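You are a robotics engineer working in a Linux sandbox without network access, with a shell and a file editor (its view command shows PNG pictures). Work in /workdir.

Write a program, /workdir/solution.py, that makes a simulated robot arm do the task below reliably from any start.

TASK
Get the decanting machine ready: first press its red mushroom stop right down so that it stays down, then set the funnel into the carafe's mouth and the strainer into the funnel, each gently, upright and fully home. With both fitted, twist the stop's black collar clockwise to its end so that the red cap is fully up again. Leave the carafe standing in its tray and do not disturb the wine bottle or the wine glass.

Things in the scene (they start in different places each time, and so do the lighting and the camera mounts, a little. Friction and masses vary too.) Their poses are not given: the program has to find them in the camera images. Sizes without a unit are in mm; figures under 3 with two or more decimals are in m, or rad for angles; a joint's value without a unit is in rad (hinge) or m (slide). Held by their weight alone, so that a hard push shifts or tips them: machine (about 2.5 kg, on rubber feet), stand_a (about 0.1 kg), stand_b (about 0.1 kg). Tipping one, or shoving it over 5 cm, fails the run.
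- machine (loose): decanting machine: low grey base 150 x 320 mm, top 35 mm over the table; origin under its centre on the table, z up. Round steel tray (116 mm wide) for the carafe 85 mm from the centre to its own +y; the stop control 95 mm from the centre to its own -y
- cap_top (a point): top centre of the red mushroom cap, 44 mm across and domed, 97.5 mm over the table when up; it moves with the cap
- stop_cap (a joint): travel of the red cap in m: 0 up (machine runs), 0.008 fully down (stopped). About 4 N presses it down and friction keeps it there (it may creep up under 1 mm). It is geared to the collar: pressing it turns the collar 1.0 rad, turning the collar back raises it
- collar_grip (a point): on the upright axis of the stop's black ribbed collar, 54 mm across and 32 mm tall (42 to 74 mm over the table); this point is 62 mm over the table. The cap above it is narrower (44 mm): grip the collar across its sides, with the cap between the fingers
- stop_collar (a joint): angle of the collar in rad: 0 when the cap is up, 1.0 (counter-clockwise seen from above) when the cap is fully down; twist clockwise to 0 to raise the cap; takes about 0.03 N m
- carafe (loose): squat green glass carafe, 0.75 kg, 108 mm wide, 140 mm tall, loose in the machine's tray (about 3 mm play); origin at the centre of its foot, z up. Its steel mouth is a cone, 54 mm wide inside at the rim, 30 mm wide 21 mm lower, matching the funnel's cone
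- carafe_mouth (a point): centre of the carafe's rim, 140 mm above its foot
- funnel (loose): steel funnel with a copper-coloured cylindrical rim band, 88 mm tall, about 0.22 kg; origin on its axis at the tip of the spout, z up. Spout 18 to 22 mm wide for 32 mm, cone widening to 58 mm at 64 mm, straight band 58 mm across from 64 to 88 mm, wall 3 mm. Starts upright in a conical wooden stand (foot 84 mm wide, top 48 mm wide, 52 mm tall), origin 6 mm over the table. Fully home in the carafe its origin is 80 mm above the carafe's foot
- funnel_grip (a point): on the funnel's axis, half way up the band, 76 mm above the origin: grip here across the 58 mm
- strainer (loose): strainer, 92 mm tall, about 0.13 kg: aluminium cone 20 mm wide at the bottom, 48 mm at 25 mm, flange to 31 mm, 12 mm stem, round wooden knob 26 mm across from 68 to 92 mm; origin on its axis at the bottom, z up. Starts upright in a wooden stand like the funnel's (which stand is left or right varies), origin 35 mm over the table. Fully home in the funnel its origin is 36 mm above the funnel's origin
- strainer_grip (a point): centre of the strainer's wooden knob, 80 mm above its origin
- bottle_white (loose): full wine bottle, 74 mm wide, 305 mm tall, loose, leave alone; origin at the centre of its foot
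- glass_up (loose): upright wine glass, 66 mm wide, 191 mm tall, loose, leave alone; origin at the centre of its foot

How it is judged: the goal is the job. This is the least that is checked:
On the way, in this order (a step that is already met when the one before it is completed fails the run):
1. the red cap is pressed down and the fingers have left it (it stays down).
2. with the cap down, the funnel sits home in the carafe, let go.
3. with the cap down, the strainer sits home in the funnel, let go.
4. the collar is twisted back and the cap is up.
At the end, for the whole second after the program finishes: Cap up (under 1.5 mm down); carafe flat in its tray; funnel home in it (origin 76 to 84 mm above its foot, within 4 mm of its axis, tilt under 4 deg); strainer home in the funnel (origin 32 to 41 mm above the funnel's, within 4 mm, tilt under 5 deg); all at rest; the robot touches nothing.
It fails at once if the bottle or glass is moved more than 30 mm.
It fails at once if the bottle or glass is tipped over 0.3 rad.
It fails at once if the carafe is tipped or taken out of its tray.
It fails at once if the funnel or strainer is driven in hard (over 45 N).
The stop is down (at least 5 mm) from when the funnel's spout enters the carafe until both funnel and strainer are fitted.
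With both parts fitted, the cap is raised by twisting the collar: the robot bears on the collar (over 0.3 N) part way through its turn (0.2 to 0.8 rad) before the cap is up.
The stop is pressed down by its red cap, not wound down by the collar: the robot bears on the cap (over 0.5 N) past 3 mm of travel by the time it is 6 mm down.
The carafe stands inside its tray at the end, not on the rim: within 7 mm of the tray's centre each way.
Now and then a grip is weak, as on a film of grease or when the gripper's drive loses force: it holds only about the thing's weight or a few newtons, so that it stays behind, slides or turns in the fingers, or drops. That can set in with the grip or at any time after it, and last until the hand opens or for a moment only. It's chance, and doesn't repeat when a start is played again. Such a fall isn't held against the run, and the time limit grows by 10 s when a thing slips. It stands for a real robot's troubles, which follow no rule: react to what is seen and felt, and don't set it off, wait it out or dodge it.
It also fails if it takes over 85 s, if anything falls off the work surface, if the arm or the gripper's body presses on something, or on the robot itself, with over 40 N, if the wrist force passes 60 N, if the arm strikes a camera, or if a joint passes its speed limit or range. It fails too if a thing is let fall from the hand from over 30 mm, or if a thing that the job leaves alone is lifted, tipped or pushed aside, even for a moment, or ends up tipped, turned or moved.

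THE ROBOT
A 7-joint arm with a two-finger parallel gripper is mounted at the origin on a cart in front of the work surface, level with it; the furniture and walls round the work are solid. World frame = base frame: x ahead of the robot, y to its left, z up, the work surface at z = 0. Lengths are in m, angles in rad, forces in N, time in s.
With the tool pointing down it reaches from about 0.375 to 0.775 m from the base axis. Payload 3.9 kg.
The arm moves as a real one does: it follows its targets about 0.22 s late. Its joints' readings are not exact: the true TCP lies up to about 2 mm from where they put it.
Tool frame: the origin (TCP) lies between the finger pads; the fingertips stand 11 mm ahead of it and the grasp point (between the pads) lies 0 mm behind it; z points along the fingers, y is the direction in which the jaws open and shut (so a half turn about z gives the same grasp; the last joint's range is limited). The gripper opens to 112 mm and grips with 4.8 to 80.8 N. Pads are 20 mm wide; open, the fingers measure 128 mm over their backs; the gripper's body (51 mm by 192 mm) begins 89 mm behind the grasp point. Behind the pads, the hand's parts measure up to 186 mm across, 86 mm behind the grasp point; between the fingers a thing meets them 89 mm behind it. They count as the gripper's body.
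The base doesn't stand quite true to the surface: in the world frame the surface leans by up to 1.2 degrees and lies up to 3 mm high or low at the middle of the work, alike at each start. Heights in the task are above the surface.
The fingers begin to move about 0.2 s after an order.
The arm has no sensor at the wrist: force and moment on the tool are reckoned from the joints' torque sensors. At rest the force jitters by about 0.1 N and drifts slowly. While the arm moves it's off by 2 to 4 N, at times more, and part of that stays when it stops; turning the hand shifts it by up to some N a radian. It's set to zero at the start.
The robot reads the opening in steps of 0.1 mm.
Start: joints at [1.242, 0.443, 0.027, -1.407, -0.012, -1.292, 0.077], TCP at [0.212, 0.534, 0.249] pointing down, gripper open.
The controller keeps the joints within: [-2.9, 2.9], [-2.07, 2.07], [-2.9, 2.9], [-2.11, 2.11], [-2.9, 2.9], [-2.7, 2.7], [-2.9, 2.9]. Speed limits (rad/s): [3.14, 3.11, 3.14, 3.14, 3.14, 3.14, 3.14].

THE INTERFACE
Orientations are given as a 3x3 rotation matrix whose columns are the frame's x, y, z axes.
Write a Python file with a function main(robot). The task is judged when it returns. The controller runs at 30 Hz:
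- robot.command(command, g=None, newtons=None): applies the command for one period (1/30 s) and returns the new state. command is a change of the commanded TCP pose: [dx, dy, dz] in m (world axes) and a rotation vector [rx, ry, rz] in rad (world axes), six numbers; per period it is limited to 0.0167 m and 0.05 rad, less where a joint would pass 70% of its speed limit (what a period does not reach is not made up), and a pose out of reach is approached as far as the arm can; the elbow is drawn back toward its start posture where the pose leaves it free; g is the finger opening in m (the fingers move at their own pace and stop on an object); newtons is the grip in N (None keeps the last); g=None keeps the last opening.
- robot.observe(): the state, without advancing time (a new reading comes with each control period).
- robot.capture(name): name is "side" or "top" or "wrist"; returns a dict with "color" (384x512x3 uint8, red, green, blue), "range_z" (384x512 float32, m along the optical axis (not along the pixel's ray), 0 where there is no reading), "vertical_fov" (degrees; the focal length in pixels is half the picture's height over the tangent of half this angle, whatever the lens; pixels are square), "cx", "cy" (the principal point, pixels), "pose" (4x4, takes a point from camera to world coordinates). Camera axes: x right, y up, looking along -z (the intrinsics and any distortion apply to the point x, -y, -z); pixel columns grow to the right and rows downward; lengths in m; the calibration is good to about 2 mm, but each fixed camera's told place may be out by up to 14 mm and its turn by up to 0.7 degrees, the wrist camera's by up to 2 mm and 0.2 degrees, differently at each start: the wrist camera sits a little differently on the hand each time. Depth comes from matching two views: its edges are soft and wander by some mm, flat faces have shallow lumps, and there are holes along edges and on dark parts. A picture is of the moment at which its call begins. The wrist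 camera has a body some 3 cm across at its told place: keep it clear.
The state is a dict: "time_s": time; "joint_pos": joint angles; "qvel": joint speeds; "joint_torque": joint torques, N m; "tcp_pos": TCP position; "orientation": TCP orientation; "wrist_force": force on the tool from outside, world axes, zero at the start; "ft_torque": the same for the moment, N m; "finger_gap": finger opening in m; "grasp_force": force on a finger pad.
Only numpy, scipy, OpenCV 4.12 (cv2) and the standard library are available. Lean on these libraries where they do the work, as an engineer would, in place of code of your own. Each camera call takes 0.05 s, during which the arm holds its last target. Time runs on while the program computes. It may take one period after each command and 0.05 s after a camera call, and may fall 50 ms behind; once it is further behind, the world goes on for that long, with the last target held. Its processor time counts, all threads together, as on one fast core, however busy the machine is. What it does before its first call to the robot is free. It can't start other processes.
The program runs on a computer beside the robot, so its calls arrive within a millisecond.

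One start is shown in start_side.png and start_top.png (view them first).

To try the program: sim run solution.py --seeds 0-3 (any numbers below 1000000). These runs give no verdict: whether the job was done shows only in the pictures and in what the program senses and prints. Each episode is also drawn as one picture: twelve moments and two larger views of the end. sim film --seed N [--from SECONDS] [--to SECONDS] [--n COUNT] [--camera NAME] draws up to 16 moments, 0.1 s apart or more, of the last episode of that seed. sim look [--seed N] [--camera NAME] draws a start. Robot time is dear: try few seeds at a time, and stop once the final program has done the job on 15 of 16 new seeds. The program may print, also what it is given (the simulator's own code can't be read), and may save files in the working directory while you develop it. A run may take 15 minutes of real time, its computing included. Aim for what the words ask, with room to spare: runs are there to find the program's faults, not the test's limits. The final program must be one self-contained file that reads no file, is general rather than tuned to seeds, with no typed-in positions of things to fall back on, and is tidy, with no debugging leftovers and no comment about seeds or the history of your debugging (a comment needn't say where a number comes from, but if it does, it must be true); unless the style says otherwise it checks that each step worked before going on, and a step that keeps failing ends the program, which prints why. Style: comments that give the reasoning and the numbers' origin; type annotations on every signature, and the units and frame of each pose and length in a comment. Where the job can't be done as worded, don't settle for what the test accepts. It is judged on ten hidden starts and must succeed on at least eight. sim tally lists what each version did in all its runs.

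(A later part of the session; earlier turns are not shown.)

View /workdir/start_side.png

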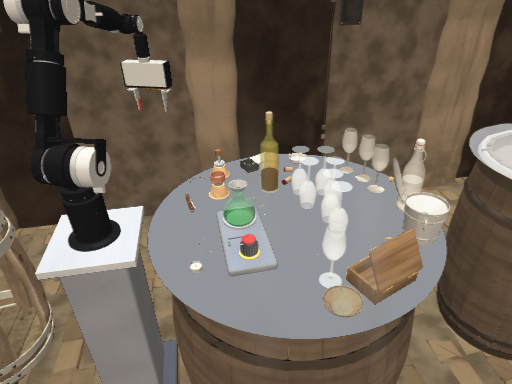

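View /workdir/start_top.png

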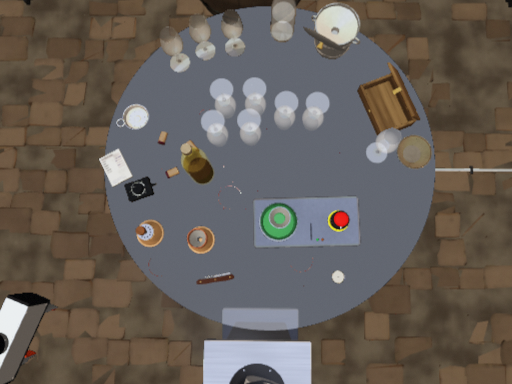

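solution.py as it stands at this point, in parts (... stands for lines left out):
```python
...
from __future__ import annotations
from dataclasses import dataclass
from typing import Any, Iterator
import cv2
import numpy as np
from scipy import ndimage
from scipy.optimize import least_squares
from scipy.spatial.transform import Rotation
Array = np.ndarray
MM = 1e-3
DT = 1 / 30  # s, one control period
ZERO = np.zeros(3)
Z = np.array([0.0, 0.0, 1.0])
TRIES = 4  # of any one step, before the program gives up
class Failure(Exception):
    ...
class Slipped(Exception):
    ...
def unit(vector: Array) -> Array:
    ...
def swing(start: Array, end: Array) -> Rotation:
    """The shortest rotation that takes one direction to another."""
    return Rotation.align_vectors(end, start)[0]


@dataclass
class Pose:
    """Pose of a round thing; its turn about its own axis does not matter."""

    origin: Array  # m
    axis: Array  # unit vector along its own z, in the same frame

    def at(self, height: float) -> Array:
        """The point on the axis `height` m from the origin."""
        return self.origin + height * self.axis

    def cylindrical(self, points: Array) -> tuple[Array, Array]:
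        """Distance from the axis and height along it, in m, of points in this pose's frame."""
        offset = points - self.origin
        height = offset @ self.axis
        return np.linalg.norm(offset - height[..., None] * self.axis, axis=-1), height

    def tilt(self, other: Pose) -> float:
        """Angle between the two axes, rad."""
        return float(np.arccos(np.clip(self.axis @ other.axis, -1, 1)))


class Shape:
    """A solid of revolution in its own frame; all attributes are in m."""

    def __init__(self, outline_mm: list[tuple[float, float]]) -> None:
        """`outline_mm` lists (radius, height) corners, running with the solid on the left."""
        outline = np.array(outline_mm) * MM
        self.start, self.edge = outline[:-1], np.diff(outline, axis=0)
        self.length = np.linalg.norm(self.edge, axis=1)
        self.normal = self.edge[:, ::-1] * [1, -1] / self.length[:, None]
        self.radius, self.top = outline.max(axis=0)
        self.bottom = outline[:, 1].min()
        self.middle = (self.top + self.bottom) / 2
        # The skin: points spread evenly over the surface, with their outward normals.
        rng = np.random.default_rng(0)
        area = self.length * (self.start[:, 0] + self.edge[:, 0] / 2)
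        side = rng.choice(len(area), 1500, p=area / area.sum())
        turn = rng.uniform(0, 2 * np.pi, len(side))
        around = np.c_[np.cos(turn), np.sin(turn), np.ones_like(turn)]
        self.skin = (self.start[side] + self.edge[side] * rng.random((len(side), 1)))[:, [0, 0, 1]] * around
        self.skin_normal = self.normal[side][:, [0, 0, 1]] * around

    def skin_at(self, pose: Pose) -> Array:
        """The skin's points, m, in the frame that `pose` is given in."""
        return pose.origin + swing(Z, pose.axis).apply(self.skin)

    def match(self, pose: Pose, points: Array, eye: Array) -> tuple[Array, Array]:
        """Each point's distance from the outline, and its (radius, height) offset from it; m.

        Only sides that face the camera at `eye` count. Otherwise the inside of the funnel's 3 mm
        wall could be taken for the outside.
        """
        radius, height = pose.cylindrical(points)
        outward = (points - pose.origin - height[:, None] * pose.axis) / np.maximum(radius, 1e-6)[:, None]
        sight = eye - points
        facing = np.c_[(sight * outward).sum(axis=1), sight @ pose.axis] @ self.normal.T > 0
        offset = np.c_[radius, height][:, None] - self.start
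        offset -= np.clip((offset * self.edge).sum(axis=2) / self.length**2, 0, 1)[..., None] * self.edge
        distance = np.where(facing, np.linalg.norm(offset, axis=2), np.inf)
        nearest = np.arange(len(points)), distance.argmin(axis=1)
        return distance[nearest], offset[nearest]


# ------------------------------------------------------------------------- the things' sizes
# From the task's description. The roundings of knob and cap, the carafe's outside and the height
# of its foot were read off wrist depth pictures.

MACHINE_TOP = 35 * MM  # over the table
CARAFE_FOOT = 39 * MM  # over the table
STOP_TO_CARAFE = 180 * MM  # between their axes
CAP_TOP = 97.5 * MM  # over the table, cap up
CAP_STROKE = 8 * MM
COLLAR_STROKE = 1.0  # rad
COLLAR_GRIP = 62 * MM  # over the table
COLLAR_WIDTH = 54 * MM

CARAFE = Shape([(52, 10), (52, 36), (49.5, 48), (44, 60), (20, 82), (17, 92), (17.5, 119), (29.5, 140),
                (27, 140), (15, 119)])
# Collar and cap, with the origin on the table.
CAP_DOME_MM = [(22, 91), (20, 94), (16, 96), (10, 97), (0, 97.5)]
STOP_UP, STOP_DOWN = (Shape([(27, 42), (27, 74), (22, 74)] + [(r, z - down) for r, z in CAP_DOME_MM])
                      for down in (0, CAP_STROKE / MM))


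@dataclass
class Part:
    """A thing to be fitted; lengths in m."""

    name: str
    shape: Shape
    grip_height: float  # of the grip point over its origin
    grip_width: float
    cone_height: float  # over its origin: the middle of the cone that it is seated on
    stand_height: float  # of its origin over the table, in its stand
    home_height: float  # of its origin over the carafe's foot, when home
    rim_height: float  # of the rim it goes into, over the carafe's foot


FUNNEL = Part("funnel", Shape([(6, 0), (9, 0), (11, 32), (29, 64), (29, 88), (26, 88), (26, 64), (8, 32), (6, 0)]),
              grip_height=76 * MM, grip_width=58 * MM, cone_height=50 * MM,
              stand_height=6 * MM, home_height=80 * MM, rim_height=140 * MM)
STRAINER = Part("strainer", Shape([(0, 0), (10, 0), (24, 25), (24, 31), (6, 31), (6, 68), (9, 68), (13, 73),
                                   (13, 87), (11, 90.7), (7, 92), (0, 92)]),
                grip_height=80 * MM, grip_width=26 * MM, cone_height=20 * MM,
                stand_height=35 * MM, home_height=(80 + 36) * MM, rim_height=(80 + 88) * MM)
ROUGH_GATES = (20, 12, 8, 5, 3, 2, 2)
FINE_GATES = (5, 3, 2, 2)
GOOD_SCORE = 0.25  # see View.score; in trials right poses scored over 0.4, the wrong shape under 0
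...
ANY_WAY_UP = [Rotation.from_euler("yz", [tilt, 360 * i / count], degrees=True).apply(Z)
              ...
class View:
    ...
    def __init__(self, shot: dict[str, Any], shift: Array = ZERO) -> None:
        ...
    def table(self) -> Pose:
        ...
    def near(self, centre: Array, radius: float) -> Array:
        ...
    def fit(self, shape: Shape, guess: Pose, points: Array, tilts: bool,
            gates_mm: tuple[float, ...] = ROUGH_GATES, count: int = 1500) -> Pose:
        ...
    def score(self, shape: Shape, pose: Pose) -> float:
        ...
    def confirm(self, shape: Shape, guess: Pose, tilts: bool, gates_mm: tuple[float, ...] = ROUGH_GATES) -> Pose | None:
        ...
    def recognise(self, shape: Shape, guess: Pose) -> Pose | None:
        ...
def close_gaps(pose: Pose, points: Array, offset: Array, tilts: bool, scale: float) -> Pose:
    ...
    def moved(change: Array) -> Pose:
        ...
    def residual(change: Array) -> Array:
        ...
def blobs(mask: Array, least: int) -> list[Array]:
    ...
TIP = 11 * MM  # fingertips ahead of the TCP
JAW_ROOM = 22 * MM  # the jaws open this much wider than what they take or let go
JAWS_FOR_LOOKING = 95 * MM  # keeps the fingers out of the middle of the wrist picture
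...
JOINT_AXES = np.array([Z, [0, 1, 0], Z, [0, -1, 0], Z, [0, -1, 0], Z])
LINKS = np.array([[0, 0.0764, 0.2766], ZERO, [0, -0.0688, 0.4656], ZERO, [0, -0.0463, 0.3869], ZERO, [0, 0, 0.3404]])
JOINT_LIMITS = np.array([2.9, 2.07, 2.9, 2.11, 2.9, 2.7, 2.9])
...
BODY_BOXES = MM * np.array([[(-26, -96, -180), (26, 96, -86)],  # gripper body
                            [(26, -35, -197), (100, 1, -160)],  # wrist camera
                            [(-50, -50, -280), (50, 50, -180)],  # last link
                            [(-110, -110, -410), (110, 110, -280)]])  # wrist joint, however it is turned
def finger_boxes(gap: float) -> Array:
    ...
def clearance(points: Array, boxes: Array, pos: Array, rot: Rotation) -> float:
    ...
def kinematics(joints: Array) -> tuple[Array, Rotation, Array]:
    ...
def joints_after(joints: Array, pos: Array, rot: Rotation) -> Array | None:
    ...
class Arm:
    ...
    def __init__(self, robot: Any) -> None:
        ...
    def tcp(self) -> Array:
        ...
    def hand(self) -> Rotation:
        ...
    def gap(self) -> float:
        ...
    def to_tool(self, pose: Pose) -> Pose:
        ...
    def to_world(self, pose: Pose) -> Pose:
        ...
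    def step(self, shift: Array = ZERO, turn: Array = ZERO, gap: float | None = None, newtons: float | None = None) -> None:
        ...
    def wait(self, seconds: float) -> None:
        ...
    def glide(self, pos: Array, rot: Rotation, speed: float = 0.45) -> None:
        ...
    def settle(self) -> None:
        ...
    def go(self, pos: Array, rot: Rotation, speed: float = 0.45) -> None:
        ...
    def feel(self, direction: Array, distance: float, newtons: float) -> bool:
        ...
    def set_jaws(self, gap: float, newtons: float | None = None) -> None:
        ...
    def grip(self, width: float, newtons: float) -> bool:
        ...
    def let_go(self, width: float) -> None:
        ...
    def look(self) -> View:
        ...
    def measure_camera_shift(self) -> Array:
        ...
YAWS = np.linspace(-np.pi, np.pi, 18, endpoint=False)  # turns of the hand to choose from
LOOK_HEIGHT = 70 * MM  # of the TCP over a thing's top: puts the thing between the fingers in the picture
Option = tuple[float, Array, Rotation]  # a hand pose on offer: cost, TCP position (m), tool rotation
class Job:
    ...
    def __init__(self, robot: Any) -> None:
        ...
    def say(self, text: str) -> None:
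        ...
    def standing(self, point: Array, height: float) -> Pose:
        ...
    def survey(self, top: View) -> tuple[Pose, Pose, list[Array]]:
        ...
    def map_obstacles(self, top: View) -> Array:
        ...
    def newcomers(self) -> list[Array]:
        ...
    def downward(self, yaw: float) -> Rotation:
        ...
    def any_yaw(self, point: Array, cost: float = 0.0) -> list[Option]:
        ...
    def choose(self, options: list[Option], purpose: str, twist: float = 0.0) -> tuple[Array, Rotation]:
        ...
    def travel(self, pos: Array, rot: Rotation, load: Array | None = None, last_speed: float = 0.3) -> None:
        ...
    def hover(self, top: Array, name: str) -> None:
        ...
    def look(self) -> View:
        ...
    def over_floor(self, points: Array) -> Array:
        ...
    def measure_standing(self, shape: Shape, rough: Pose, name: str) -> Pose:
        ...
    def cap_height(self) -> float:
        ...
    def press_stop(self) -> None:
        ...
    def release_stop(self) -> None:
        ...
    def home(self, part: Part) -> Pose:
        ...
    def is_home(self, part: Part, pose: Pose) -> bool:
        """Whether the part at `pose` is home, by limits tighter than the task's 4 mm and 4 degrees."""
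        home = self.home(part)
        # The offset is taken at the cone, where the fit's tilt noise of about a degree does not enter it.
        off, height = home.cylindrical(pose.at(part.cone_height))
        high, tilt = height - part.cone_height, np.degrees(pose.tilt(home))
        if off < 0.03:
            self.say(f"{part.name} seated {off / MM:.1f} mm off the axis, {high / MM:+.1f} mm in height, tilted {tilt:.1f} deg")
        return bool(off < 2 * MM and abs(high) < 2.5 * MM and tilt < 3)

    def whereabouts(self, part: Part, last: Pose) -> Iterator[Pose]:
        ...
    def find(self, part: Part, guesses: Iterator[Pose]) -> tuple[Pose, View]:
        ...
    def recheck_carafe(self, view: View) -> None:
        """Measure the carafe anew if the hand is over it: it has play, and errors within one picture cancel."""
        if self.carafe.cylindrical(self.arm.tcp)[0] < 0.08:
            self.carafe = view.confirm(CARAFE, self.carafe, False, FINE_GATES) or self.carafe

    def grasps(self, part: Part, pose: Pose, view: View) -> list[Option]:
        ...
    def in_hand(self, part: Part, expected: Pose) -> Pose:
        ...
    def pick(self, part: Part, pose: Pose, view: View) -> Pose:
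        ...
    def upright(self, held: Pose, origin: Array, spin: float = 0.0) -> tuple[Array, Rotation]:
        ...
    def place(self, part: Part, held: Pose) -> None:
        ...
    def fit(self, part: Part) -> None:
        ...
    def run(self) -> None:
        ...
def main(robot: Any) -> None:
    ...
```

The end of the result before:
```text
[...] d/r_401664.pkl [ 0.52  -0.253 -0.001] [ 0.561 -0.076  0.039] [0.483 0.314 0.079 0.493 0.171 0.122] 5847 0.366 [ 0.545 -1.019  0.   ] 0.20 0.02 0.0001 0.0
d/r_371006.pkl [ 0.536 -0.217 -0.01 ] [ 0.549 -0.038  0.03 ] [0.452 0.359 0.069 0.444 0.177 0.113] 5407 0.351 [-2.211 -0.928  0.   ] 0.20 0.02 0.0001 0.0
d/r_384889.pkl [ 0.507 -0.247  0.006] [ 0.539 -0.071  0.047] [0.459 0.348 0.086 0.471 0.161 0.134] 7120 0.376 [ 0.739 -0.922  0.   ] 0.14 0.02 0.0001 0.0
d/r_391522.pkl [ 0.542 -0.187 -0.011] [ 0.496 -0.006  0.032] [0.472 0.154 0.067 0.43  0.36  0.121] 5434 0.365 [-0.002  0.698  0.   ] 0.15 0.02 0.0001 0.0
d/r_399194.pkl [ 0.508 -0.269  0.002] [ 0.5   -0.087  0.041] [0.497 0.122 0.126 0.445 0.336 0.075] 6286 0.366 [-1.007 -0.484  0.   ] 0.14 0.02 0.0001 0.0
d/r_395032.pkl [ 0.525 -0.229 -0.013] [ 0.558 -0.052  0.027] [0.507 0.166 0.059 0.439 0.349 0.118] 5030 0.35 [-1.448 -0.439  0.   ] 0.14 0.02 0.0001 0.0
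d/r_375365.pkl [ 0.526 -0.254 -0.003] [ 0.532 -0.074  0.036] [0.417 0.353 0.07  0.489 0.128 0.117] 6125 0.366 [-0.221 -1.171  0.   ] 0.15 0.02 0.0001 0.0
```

```bash
cd /workdir; cat solution.py harness.txt > dev.py; sim run dev.py --seeds 8-10
```

```text
seed 8: ran (47.12 s, 0.07 s of it while the program computed)
  peaks (forces smoothed over 0.04 s; joint_speed as a share of its limit): {'wrist_N': 14.73, 'joint_speed': 0.35}
  printed:
      9.5 s  cap pressed: it is 8.0 mm down
     25.3 s  funnel seated 1.6 mm off the axis, -0.2 mm in height, tilted 0.4 deg
     36.7 s  strainer seated 1.6 mm off the axis, +0.6 mm in height, tilted 1.4 deg
     45.8 s  collar twisted: the cap is -0.1 mm down
     45.8 s  the machine is ready
    key 371072
seed 9: ran (47.57 s, 0.05 s of it while the program computed)
  peaks (forces smoothed over 0.04 s; joint_speed as a share of its limit): {'wrist_N': 15.14, 'joint_speed': 0.34}
  printed:
      9.9 s  cap pressed: it is 8.1 mm down
     25.1 s  funnel seated 1.7 mm off the axis, +1.0 mm in height, tilted 0.9 deg
     37.2 s  strainer seated 0.3 mm off the axis, +0.1 mm in height, tilted 0.2 deg
     46.2 s  collar twisted: the cap is 0.2 mm down
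     46.2 s  the machine is ready
    key 372906
seed 10: ran (46.93 s, 0.05 s of it while the program computed)
  peaks (forces smoothed over 0.04 s; joint_speed as a share of its limit): {'wrist_N': 15.74, 'joint_speed': 0.35}
  printed:
      9.6 s  cap pressed: it is 8.0 mm down
     23.6 s  funnel seated 0.3 mm off the axis, -0.7 mm in height, tilted 0.6 deg
     36.5 s  strainer seated 0.2 mm off the axis, +0.5 mm in height, tilted 0.9 deg
     45.6 s  collar twisted: the cap is 0.0 mm down
     45.6 s  the machine is ready
    key 385573
seed 8 drawn, picture: /workdir/pics/film_16_8.png
seed 9 drawn, picture: /workdir/pics/film_16_9.png
seed 10 drawn, picture: /workdir/pics/film_16_10.png
3 run
```

```bash
cd /workdir; cat > a7.py <<'E'
import pickle,glob,time
from solution import *
np.set_printoptions(precision=1,suppress=True,linewidth=200)
BODY=Shape([(52, 10), (52, 36), (49.5, 48), (44, 60), (20, 82), (17, 92), (17.2, 110)])
def V(p):
    class R:
        def observe(s): return p[2]
        def capture(s,n): return p[1]
    a=Arm.__new__(Arm);a.robot=R();a.camera_shift=ZERO
    v=a.look();tb=v.table();v.valid&=tb.cylindrical(v.cloud)[1]>.039
    return v,tb,p[2]
for key in (371072,372906,385573,384889,395032):
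    pics,log=pickle.load(open(f'd/r_{key}.pkl','rb'))
    P=[p for p in pics if p[0]=='wrist']
    c0=[p for p in P if 11<p[2]['time_s']<14][0]
    v,tb,s=V(c0);g=s['tcp_pos']-tb.axis*((s['tcp_pos']-tb.origin)@tb.axis)
    c=v.confirm(CARAFE,Pose(g+.039*tb.axis,tb.axis),False);c2=v.confirm(CARAFE,c,False,FINE_GATES);print(key,(c2.origin-c.origin)*1e3,(v.confirm(BODY,c,False,FINE_GATES).origin-c.origin)*1e3);c=c2
    for p in P:
        s=p[2]
        if s['time_s']>15 and c.cylindrical(s['tcp_pos'])[0]<.03:
            v,tb,s=V(p);o=''
            for sh in (CARAFE,BODY):
                d=v.confirm(sh,c,False,FINE_GATES);o+=str((d.origin-c.origin)*1e3)+'%.2f  '%v.score(sh,d)
            if s['grasp_force']<1:
                pt=FUNNEL if s['time_s']<30 else STRAINER
                q=v.recognise(pt.shape,Pose(c.at(pt.home_height),c.axis));o+=pt.name+str((q.at(pt.cone_height)-c.at(pt.home_height+pt.cone_height))*1e3)+str(np.degrees(q.axis-c.axis))
            print('  %.1f'%s['time_s'],o)
E
OMP_NUM_THREADS=1 OPENBLAS_NUM_THREADS=1 python3 a7.py
```

```text
371072 [ 0.  -0.1  0.1] [ 0.1  0.5 -0.1]
  20.9 [-0.2 -0.3 -0. ]0.44  [-0.  -0.1 -0.3]0.52  
  25.3 [ 0.9  0.3 -0.5]0.40  [ 0.1 -0.2 -0.3]0.51  funnel[-0.5 -0.3 -0.7][ 0.3 -0.  -0. ]
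  32.5 [ 0.4 -0.2 -0.6]0.34  [ 0.4 -0.2 -0.6]0.53  
  36.7 [ 0.2 -0.6 -0.3]0.33  [ 0.2 -0.6 -0.3]0.50  strainer[-1.3 -1.   0.2][ 1.3  0.4 -0. ]
372906 [-0. -0.  0.] [ 0.3  0.6 -0.2]
  20.4 [0.  0.1 0.4]0.49  [0.1 0.5 0.1]0.57  
  25.1 [ 0.7  1.1 -0.3]0.44  [ 0.5  0.4 -0.2]0.57  funnel[-0.1 -0.5  0.7][-0.6 -0.3 -0. ]
  32.7 [0.3 0.3 0.3]0.35  [0.2 0.3 0.3]0.54  
  37.2 [ 0.3 -0.1  0.7]0.36  [ 0.3 -0.1  0.7]0.51  strainer[ 0.6 -0.3  0.9][-0.1 -0.2 -0. ]
385573 [-0. -0. -0.] [-0.1  0.2  0.1]
  19.0 [-0.2 -0.1  0.1]0.47  [-0. -0.  0.]0.57  
  23.6 [ 0.1 -0.4  0.6]0.36  [-0.1 -0.4  0.3]0.52  funnel[-0.1 -0.4 -0. ][ 0.3  0.6 -0. ]
  32.1 [ 0.2 -0.3  0.2]0.33  [ 0.2 -0.1  0. ]0.52  
  36.5 [ 0.3 -0.  -0.1]0.33  [ 0.3 -0.  -0.1]0.50  strainer[0.2 0.1 0.4][-0.  -0.9 -0. ]
384889 [0.  0.  0.1] [0.3 0.1 0. ]
  23.0 [-0.  -0.2  0.2]0.46  [-0.3 -0.3  0.5]0.51  
  27.6 [0.4 0.1 0.1]0.40  [ 0.  -0.1  0.1]0.52  funnel[-0.5  0.   0.4][ 0.6 -1.4 -0. ]
  36.0 [-0.1 -0.5  0.3]0.35  [-0.1 -0.5  0.3]0.51  
  40.5 [ 0.2 -0.3  0.1]0.33  [ 0.2 -0.3  0.1]0.49  strainer[0.5 0.4 0.9][-0.4 -0.6 -0. ]
395032 [ 0.1 -0.  -0.1] [0.2 0.  0.1]
  21.0 [-0.1 -0.1  0.6]0.44  [-0.  -0.2  0.5]0.51  
  25.6 [ 0.6 -0.   0.3]0.38  [-0.   0.   0.4]0.50  funnel[0.1 0.1 0.5][-0.4 -0.3 -0. ]
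  35.8 [-0.2 -0.4  0.6]0.34  [-0.2 -0.4  0.5]0.51  
  40.5 [-0.  -0.2  0.2]0.34  [-0.  -0.2  0.2]0.49  strainer[0.9 0.6 1. ][-0.7 -0.3 -0. ]
```

```bash
cd /workdir; python3 - <<'E'
s=open('/workdir/solution.py').read()
s=s.replace('''CARAFE = Shape([(52, 10), (52, 36), (49.5, 48), (44, 60), (20, 82), (17, 92), (17.5, 119), (29.5, 140),
                (27, 140), (15, 119)])
''','''CARAFE_BODY_MM = [(52, 10), (52, 36), (49.5, 48), (44, 60), (20, 82), (17, 92), (17.2, 110)]
CARAFE = Shape(CARAFE_BODY_MM + [(17.5, 119), (29.5, 140), (27, 140), (15, 119)])
CARAFE_BODY = Shape(CARAFE_BODY_MM)  # without the mouth, for which the funnel's cone could be mistaken
''').replace("view.confirm(CARAFE, self.carafe, False","view.confirm(CARAFE_BODY, self.carafe, False").replace("cone_height=20 * MM","cone_height=25 * MM").replace("cone_height=50 * MM","cone_height=60 * MM").replace("the middle of the cone that it is seated on","the wide end of the cone that it is seated on").replace("off < 2 * MM and","off < 2.5 * MM and")
open('/workdir/solution.py','w').write(s)
E
cat > fault.txt <<'E'


_Rec0=_Rec
class _Rec(_Rec0):
    """FAULTS: list of (width class, trigger expr, extra opening, ticks)"""
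    site=None; left=0; order=(None,None); fake=None
    def patch(s,o):
        if s.fake: o=dict(o,finger_gap=s.fake[0],grasp_force=s.fake[1])
        return o
    def observe(s): return s.patch(s.r.observe())
    def command(s,c,g=None,n=None):
        if g is not None:
            s.order=(g,n); s.site=None
            if g>0: s.left=0; s.fake=None
        o=s.r.observe()
        if s.site is None and s.order[0]==0 and o['grasp_force']>5 and o['finger_gap']>.02: s.site=(o['tcp_pos'].copy(),o['finger_gap'],o['time_s'])
        if s.site and FAULTS and not s.left:
            w,trig,extra,ticks=FAULTS[0]; d=o['tcp_pos']-s.site[0]
            if abs(s.site[1]*1e3-w)<2.2 and eval(trig,dict(h=np.hypot(d[0],d[1]),z=d[2],t=o['time_s']-s.site[2],vz=c[2])):
                FAULTS.pop(0); s.left=ticks; s.fake=(o['finger_gap'],o['grasp_force']); g=s.site[1]+extra
                print('   FAULT at %.1f'%o['time_s'],o['tcp_pos'])
        elif s.left:
            s.left-=1
            if not s.left: g=0.0; s.fake=None
        return s.patch(_Rec0.command(s,c,g,n))
_find=Job.find
def _f(self,part,guesses):
    def gs():
        for g in guesses:
            print('   guess',g.at(part.shape.middle),'%.1f'%self.arm.state['time_s']); yield g
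    p,v=_find(self,part,gs()); print('   found',part.name,p.origin,p.axis,'%.2f'%v.score(part.shape,p),'%.1f'%self.arm.state['time_s']); return p,v
Job.find=_f
_ih=Job.in_hand
def _i(self,part,e):
    p=_ih(self,part,e); print('   in hand',p.at(part.grip_height),p.axis,'%.1f'%self.arm.state['time_s']); return p
Job.in_hand=_i
E
cat > mk.sh <<'E'
#!/bin/bash
# mk.sh name faults
(cat solution.py harness.txt; echo "FAULTS=$2"; cat fault.txt) > $1
E
chmod +x mk.sh
./mk.sh f1.py '[(57.5,"h>.03",.012,14)]'; sim run f1.py --seeds 11
./mk.sh f2.py '[(57.5,"t>.2",.003,200),(25,"h>.03",.03,14)]'; sim run f2.py --seeds 12
```

```text
seed 11: ran (65.83 s, 1.17 s of it while the program computed)
  peaks (forces smoothed over 0.04 s; joint_speed as a share of its limit): {'wrist_N': 16.3, 'joint_speed': 0.42}
  printed:
      9.7 s  cap pressed: it is 7.9 mm down
       guess [0.5167 0.1576 0.0464] 11.5
       found funnel [0.5175 0.1585 0.0035] [-0.0098  0.0013  1.    ] 0.78 13.7
       in hand [-0.      0.0003 -0.0014] [-0.0016  0.001  -1.    ] 16.9
       in hand [ 0.0001  0.0003 -0.0013] [ 0.0043  0.0062 -1.    ] 17.6
       FAULT at 19.0 [0.5212 0.1248 0.2741]
     19.9 s  bad grip on the funnel: it fell out of the fingers
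       guess [ 0.5281 -0.0652  0.1595] 21.2
       guess [0.5206 0.0785 0.0239] 26.2
       found funnel [0.5305 0.0266 0.0058] [-0.1101  0.9492  0.2947] 0.47 29.2
       in hand [-0.0006  0.0003 -0.0009] [ 0.5437 -0.0152 -0.8392] 32.4
       in hand [-0.0007  0.0001 -0.0009] [ 0.5346 -0.025  -0.8447] 33.6
       in hand [-0.0008  0.0002 -0.0011] [ 0.5347 -0.0256 -0.8446] 37.4
       guess [ 0.5281 -0.0652  0.1595] 40.8
       found funnel [ 0.5272 -0.0649  0.115 ] [ 0.0149 -0.0044  0.9999] 0.76 42.5
     42.5 s  funnel seated 0.8 mm off the axis, -0.3 mm in height, tilted 0.9 deg
       guess [0.4578 0.3167 0.0784] 42.5
       found strainer [0.4626 0.321  0.033 ] [-0.0086  0.0068  0.9999] 0.58 45.6
       in hand [ 0.0003  0.0004 -0.0002] [ 0.0054  0.0092 -0.9999] 47.2
       in hand [ 0.0003  0.0002 -0.0002] [ 0.009   0.0112 -0.9999] 48.0
       in hand [ 0.0004  0.0002 -0.0002] [ 0.0026  0.0026 -1.    ] 51.1
       guess [ 0.5282 -0.0646  0.1973] 54.6
       found strainer [ 0.5273 -0.0647  0.1517] [ 0.0188 -0.0066  0.9998] 0.62 55.4
     55.4 s  strainer seated 0.5 mm off the axis, +0.6 mm in height, tilted 1.1 deg
     64.4 s  collar twisted: the cap is -0.2 mm down
     64.4 s  the machine is ready
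    key 368843
seed 11 drawn, picture: /workdir/pics/film_17_11.png
1 run
seed 12: ran (76.73 s, 2.16 s of it while the program computed)
  peaks (forces smoothed over 0.04 s; joint_speed as a share of its limit): {'wrist_N': 15.23, 'joint_speed': 0.47}
  printed:
      9.9 s  cap pressed: it is 8.2 mm down
       guess [0.5145 0.1707 0.0503] 11.7
       found funnel [0.5137 0.1708 0.0061] [-0.0195 -0.0047  0.9998] 0.76 13.6
       in hand [ 0.0004  0.0001 -0.001 ] [-0.0012  0.0013 -1.    ] 16.4
       FAULT at 16.5 [0.5123 0.1707 0.0815]
       in hand [-0.0007  0.0007  0.0116] [ 0.014  -0.0008 -0.9999] 17.1
     19.2 s  bad grip on the funnel: it slid 13 mm on lifting, gripped with 20 N
       guess [0.5128 0.1706 0.0501] 20.2
       found funnel [0.5114 0.1692 0.0061] [-0.0005  0.0057  1.    ] 0.75 21.5
       in hand [-0.0001  0.0001  0.    ] [ 0.0144 -0.0093 -0.9999] 23.9
       in hand [-0.0001  0.0001  0.    ] [ 0.0147 -0.0074 -0.9999] 24.8
       in hand [-0.0001  0.0001  0.0001] [ 0.015  -0.0085 -0.9999] 27.2
       guess [ 0.529  -0.0332  0.1625] 30.8
       found funnel [ 0.5292 -0.0344  0.1185] [-0.009   0.0154  0.9998] 0.75 31.5
     31.5 s  funnel seated 0.7 mm off the axis, +0.0 mm in height, tilted 1.3 deg
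       guess [0.4296 0.3095 0.0824] 31.5
       found strainer [0.4266 0.3204 0.036 ] [ 0.0072 -0.0055  1.    ] 0.50 34.4
       in hand [0.0005 0.0005 0.0002] [ 0.008   0.0115 -0.9999] 36.0
       in hand [0.0003 0.0004 0.0002] [ 0.007   0.0198 -0.9998] 36.8
       FAULT at 38.2 [0.4385 0.2874 0.3106]
     39.2 s  bad grip on the strainer: it fell out of the fingers
       guess [ 0.5294 -0.0335  0.2005] 40.5
       guess [0.3973 0.0755 0.0159] 45.5
       found strainer [0.3921 0.116  0.0293] [ 0.0511 -0.9816 -0.1842] 0.79 48.4
       in hand [0.0003 0.0002 0.0008] [ 0.9824 -0.004   0.187 ] 52.9
       in hand [0.0001 0.0003 0.0008] [ 0.9839 -0.0042  0.1786] 54.1
       in hand [0.0003 0.0002 0.0007] [ 0.9824 -0.0044  0.1866] 58.7
       guess [ 0.5294 -0.0335  0.2005] 62.2
       found strainer [ 0.5281 -0.0335  0.1554] [-0.0002 -0.0155  0.9999] 0.53 65.5
     65.5 s  strainer seated 0.6 mm off the axis, +0.9 mm in height, tilted 0.7 deg
     75.4 s  collar twisted: the cap is 0.1 mm down
     75.4 s  the machine is ready
    key 373272
seed 12 drawn, picture: /workdir/pics/film_18_12.png
1 run
```

```bash
cd /workdir; sim film --seed 12 --from 46 --to 66 --n 16
```

View /workdir/pics/film_17_11.png

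```text
picture: /workdir/pics/part_1_12.png
```

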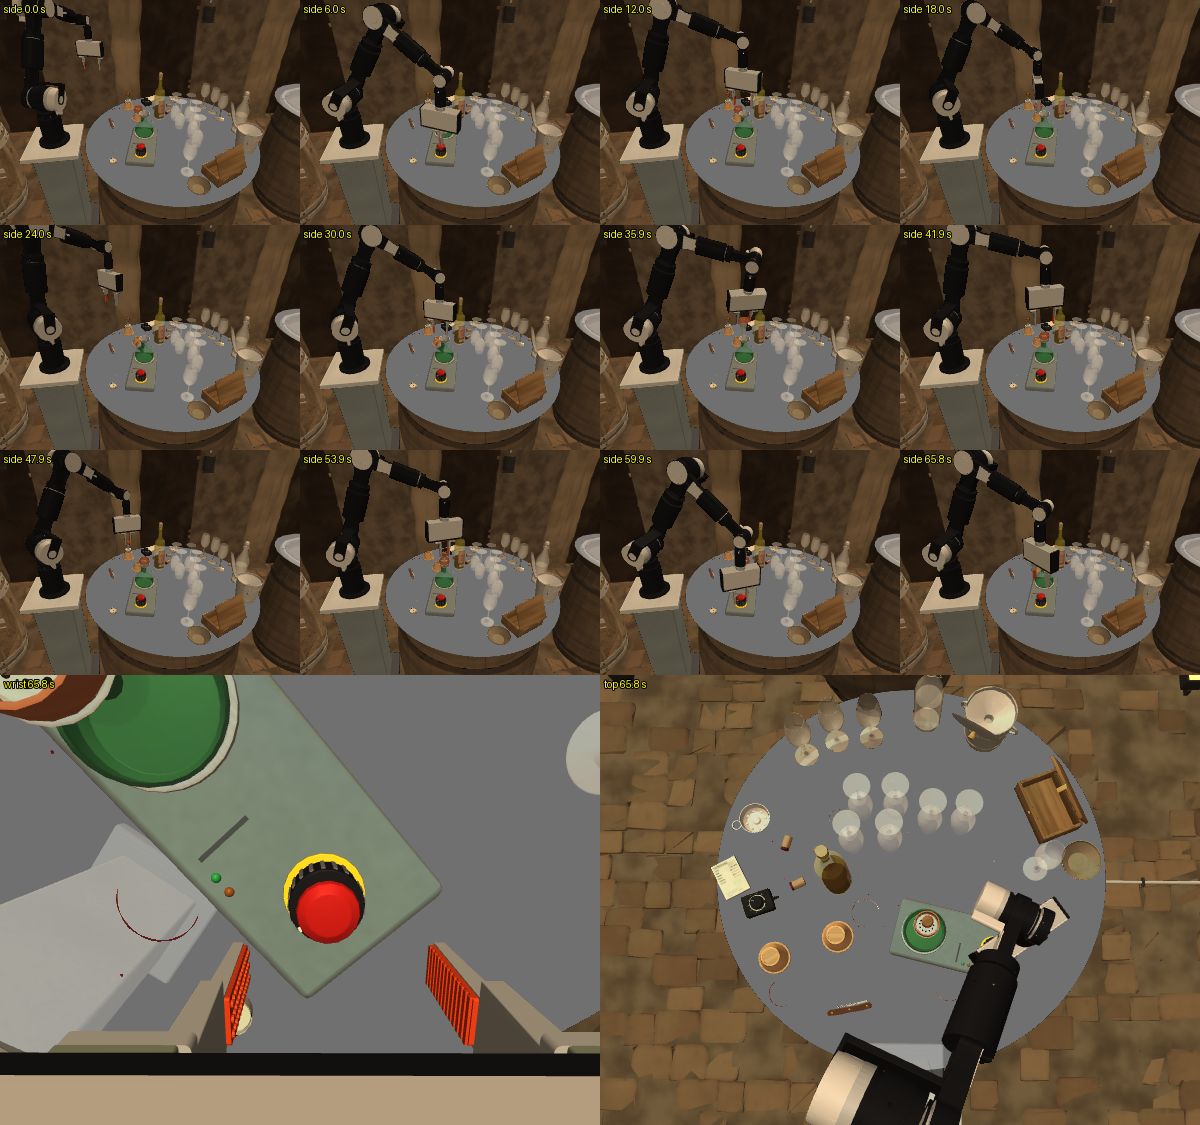

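View /workdir/pics/part_1_12.png

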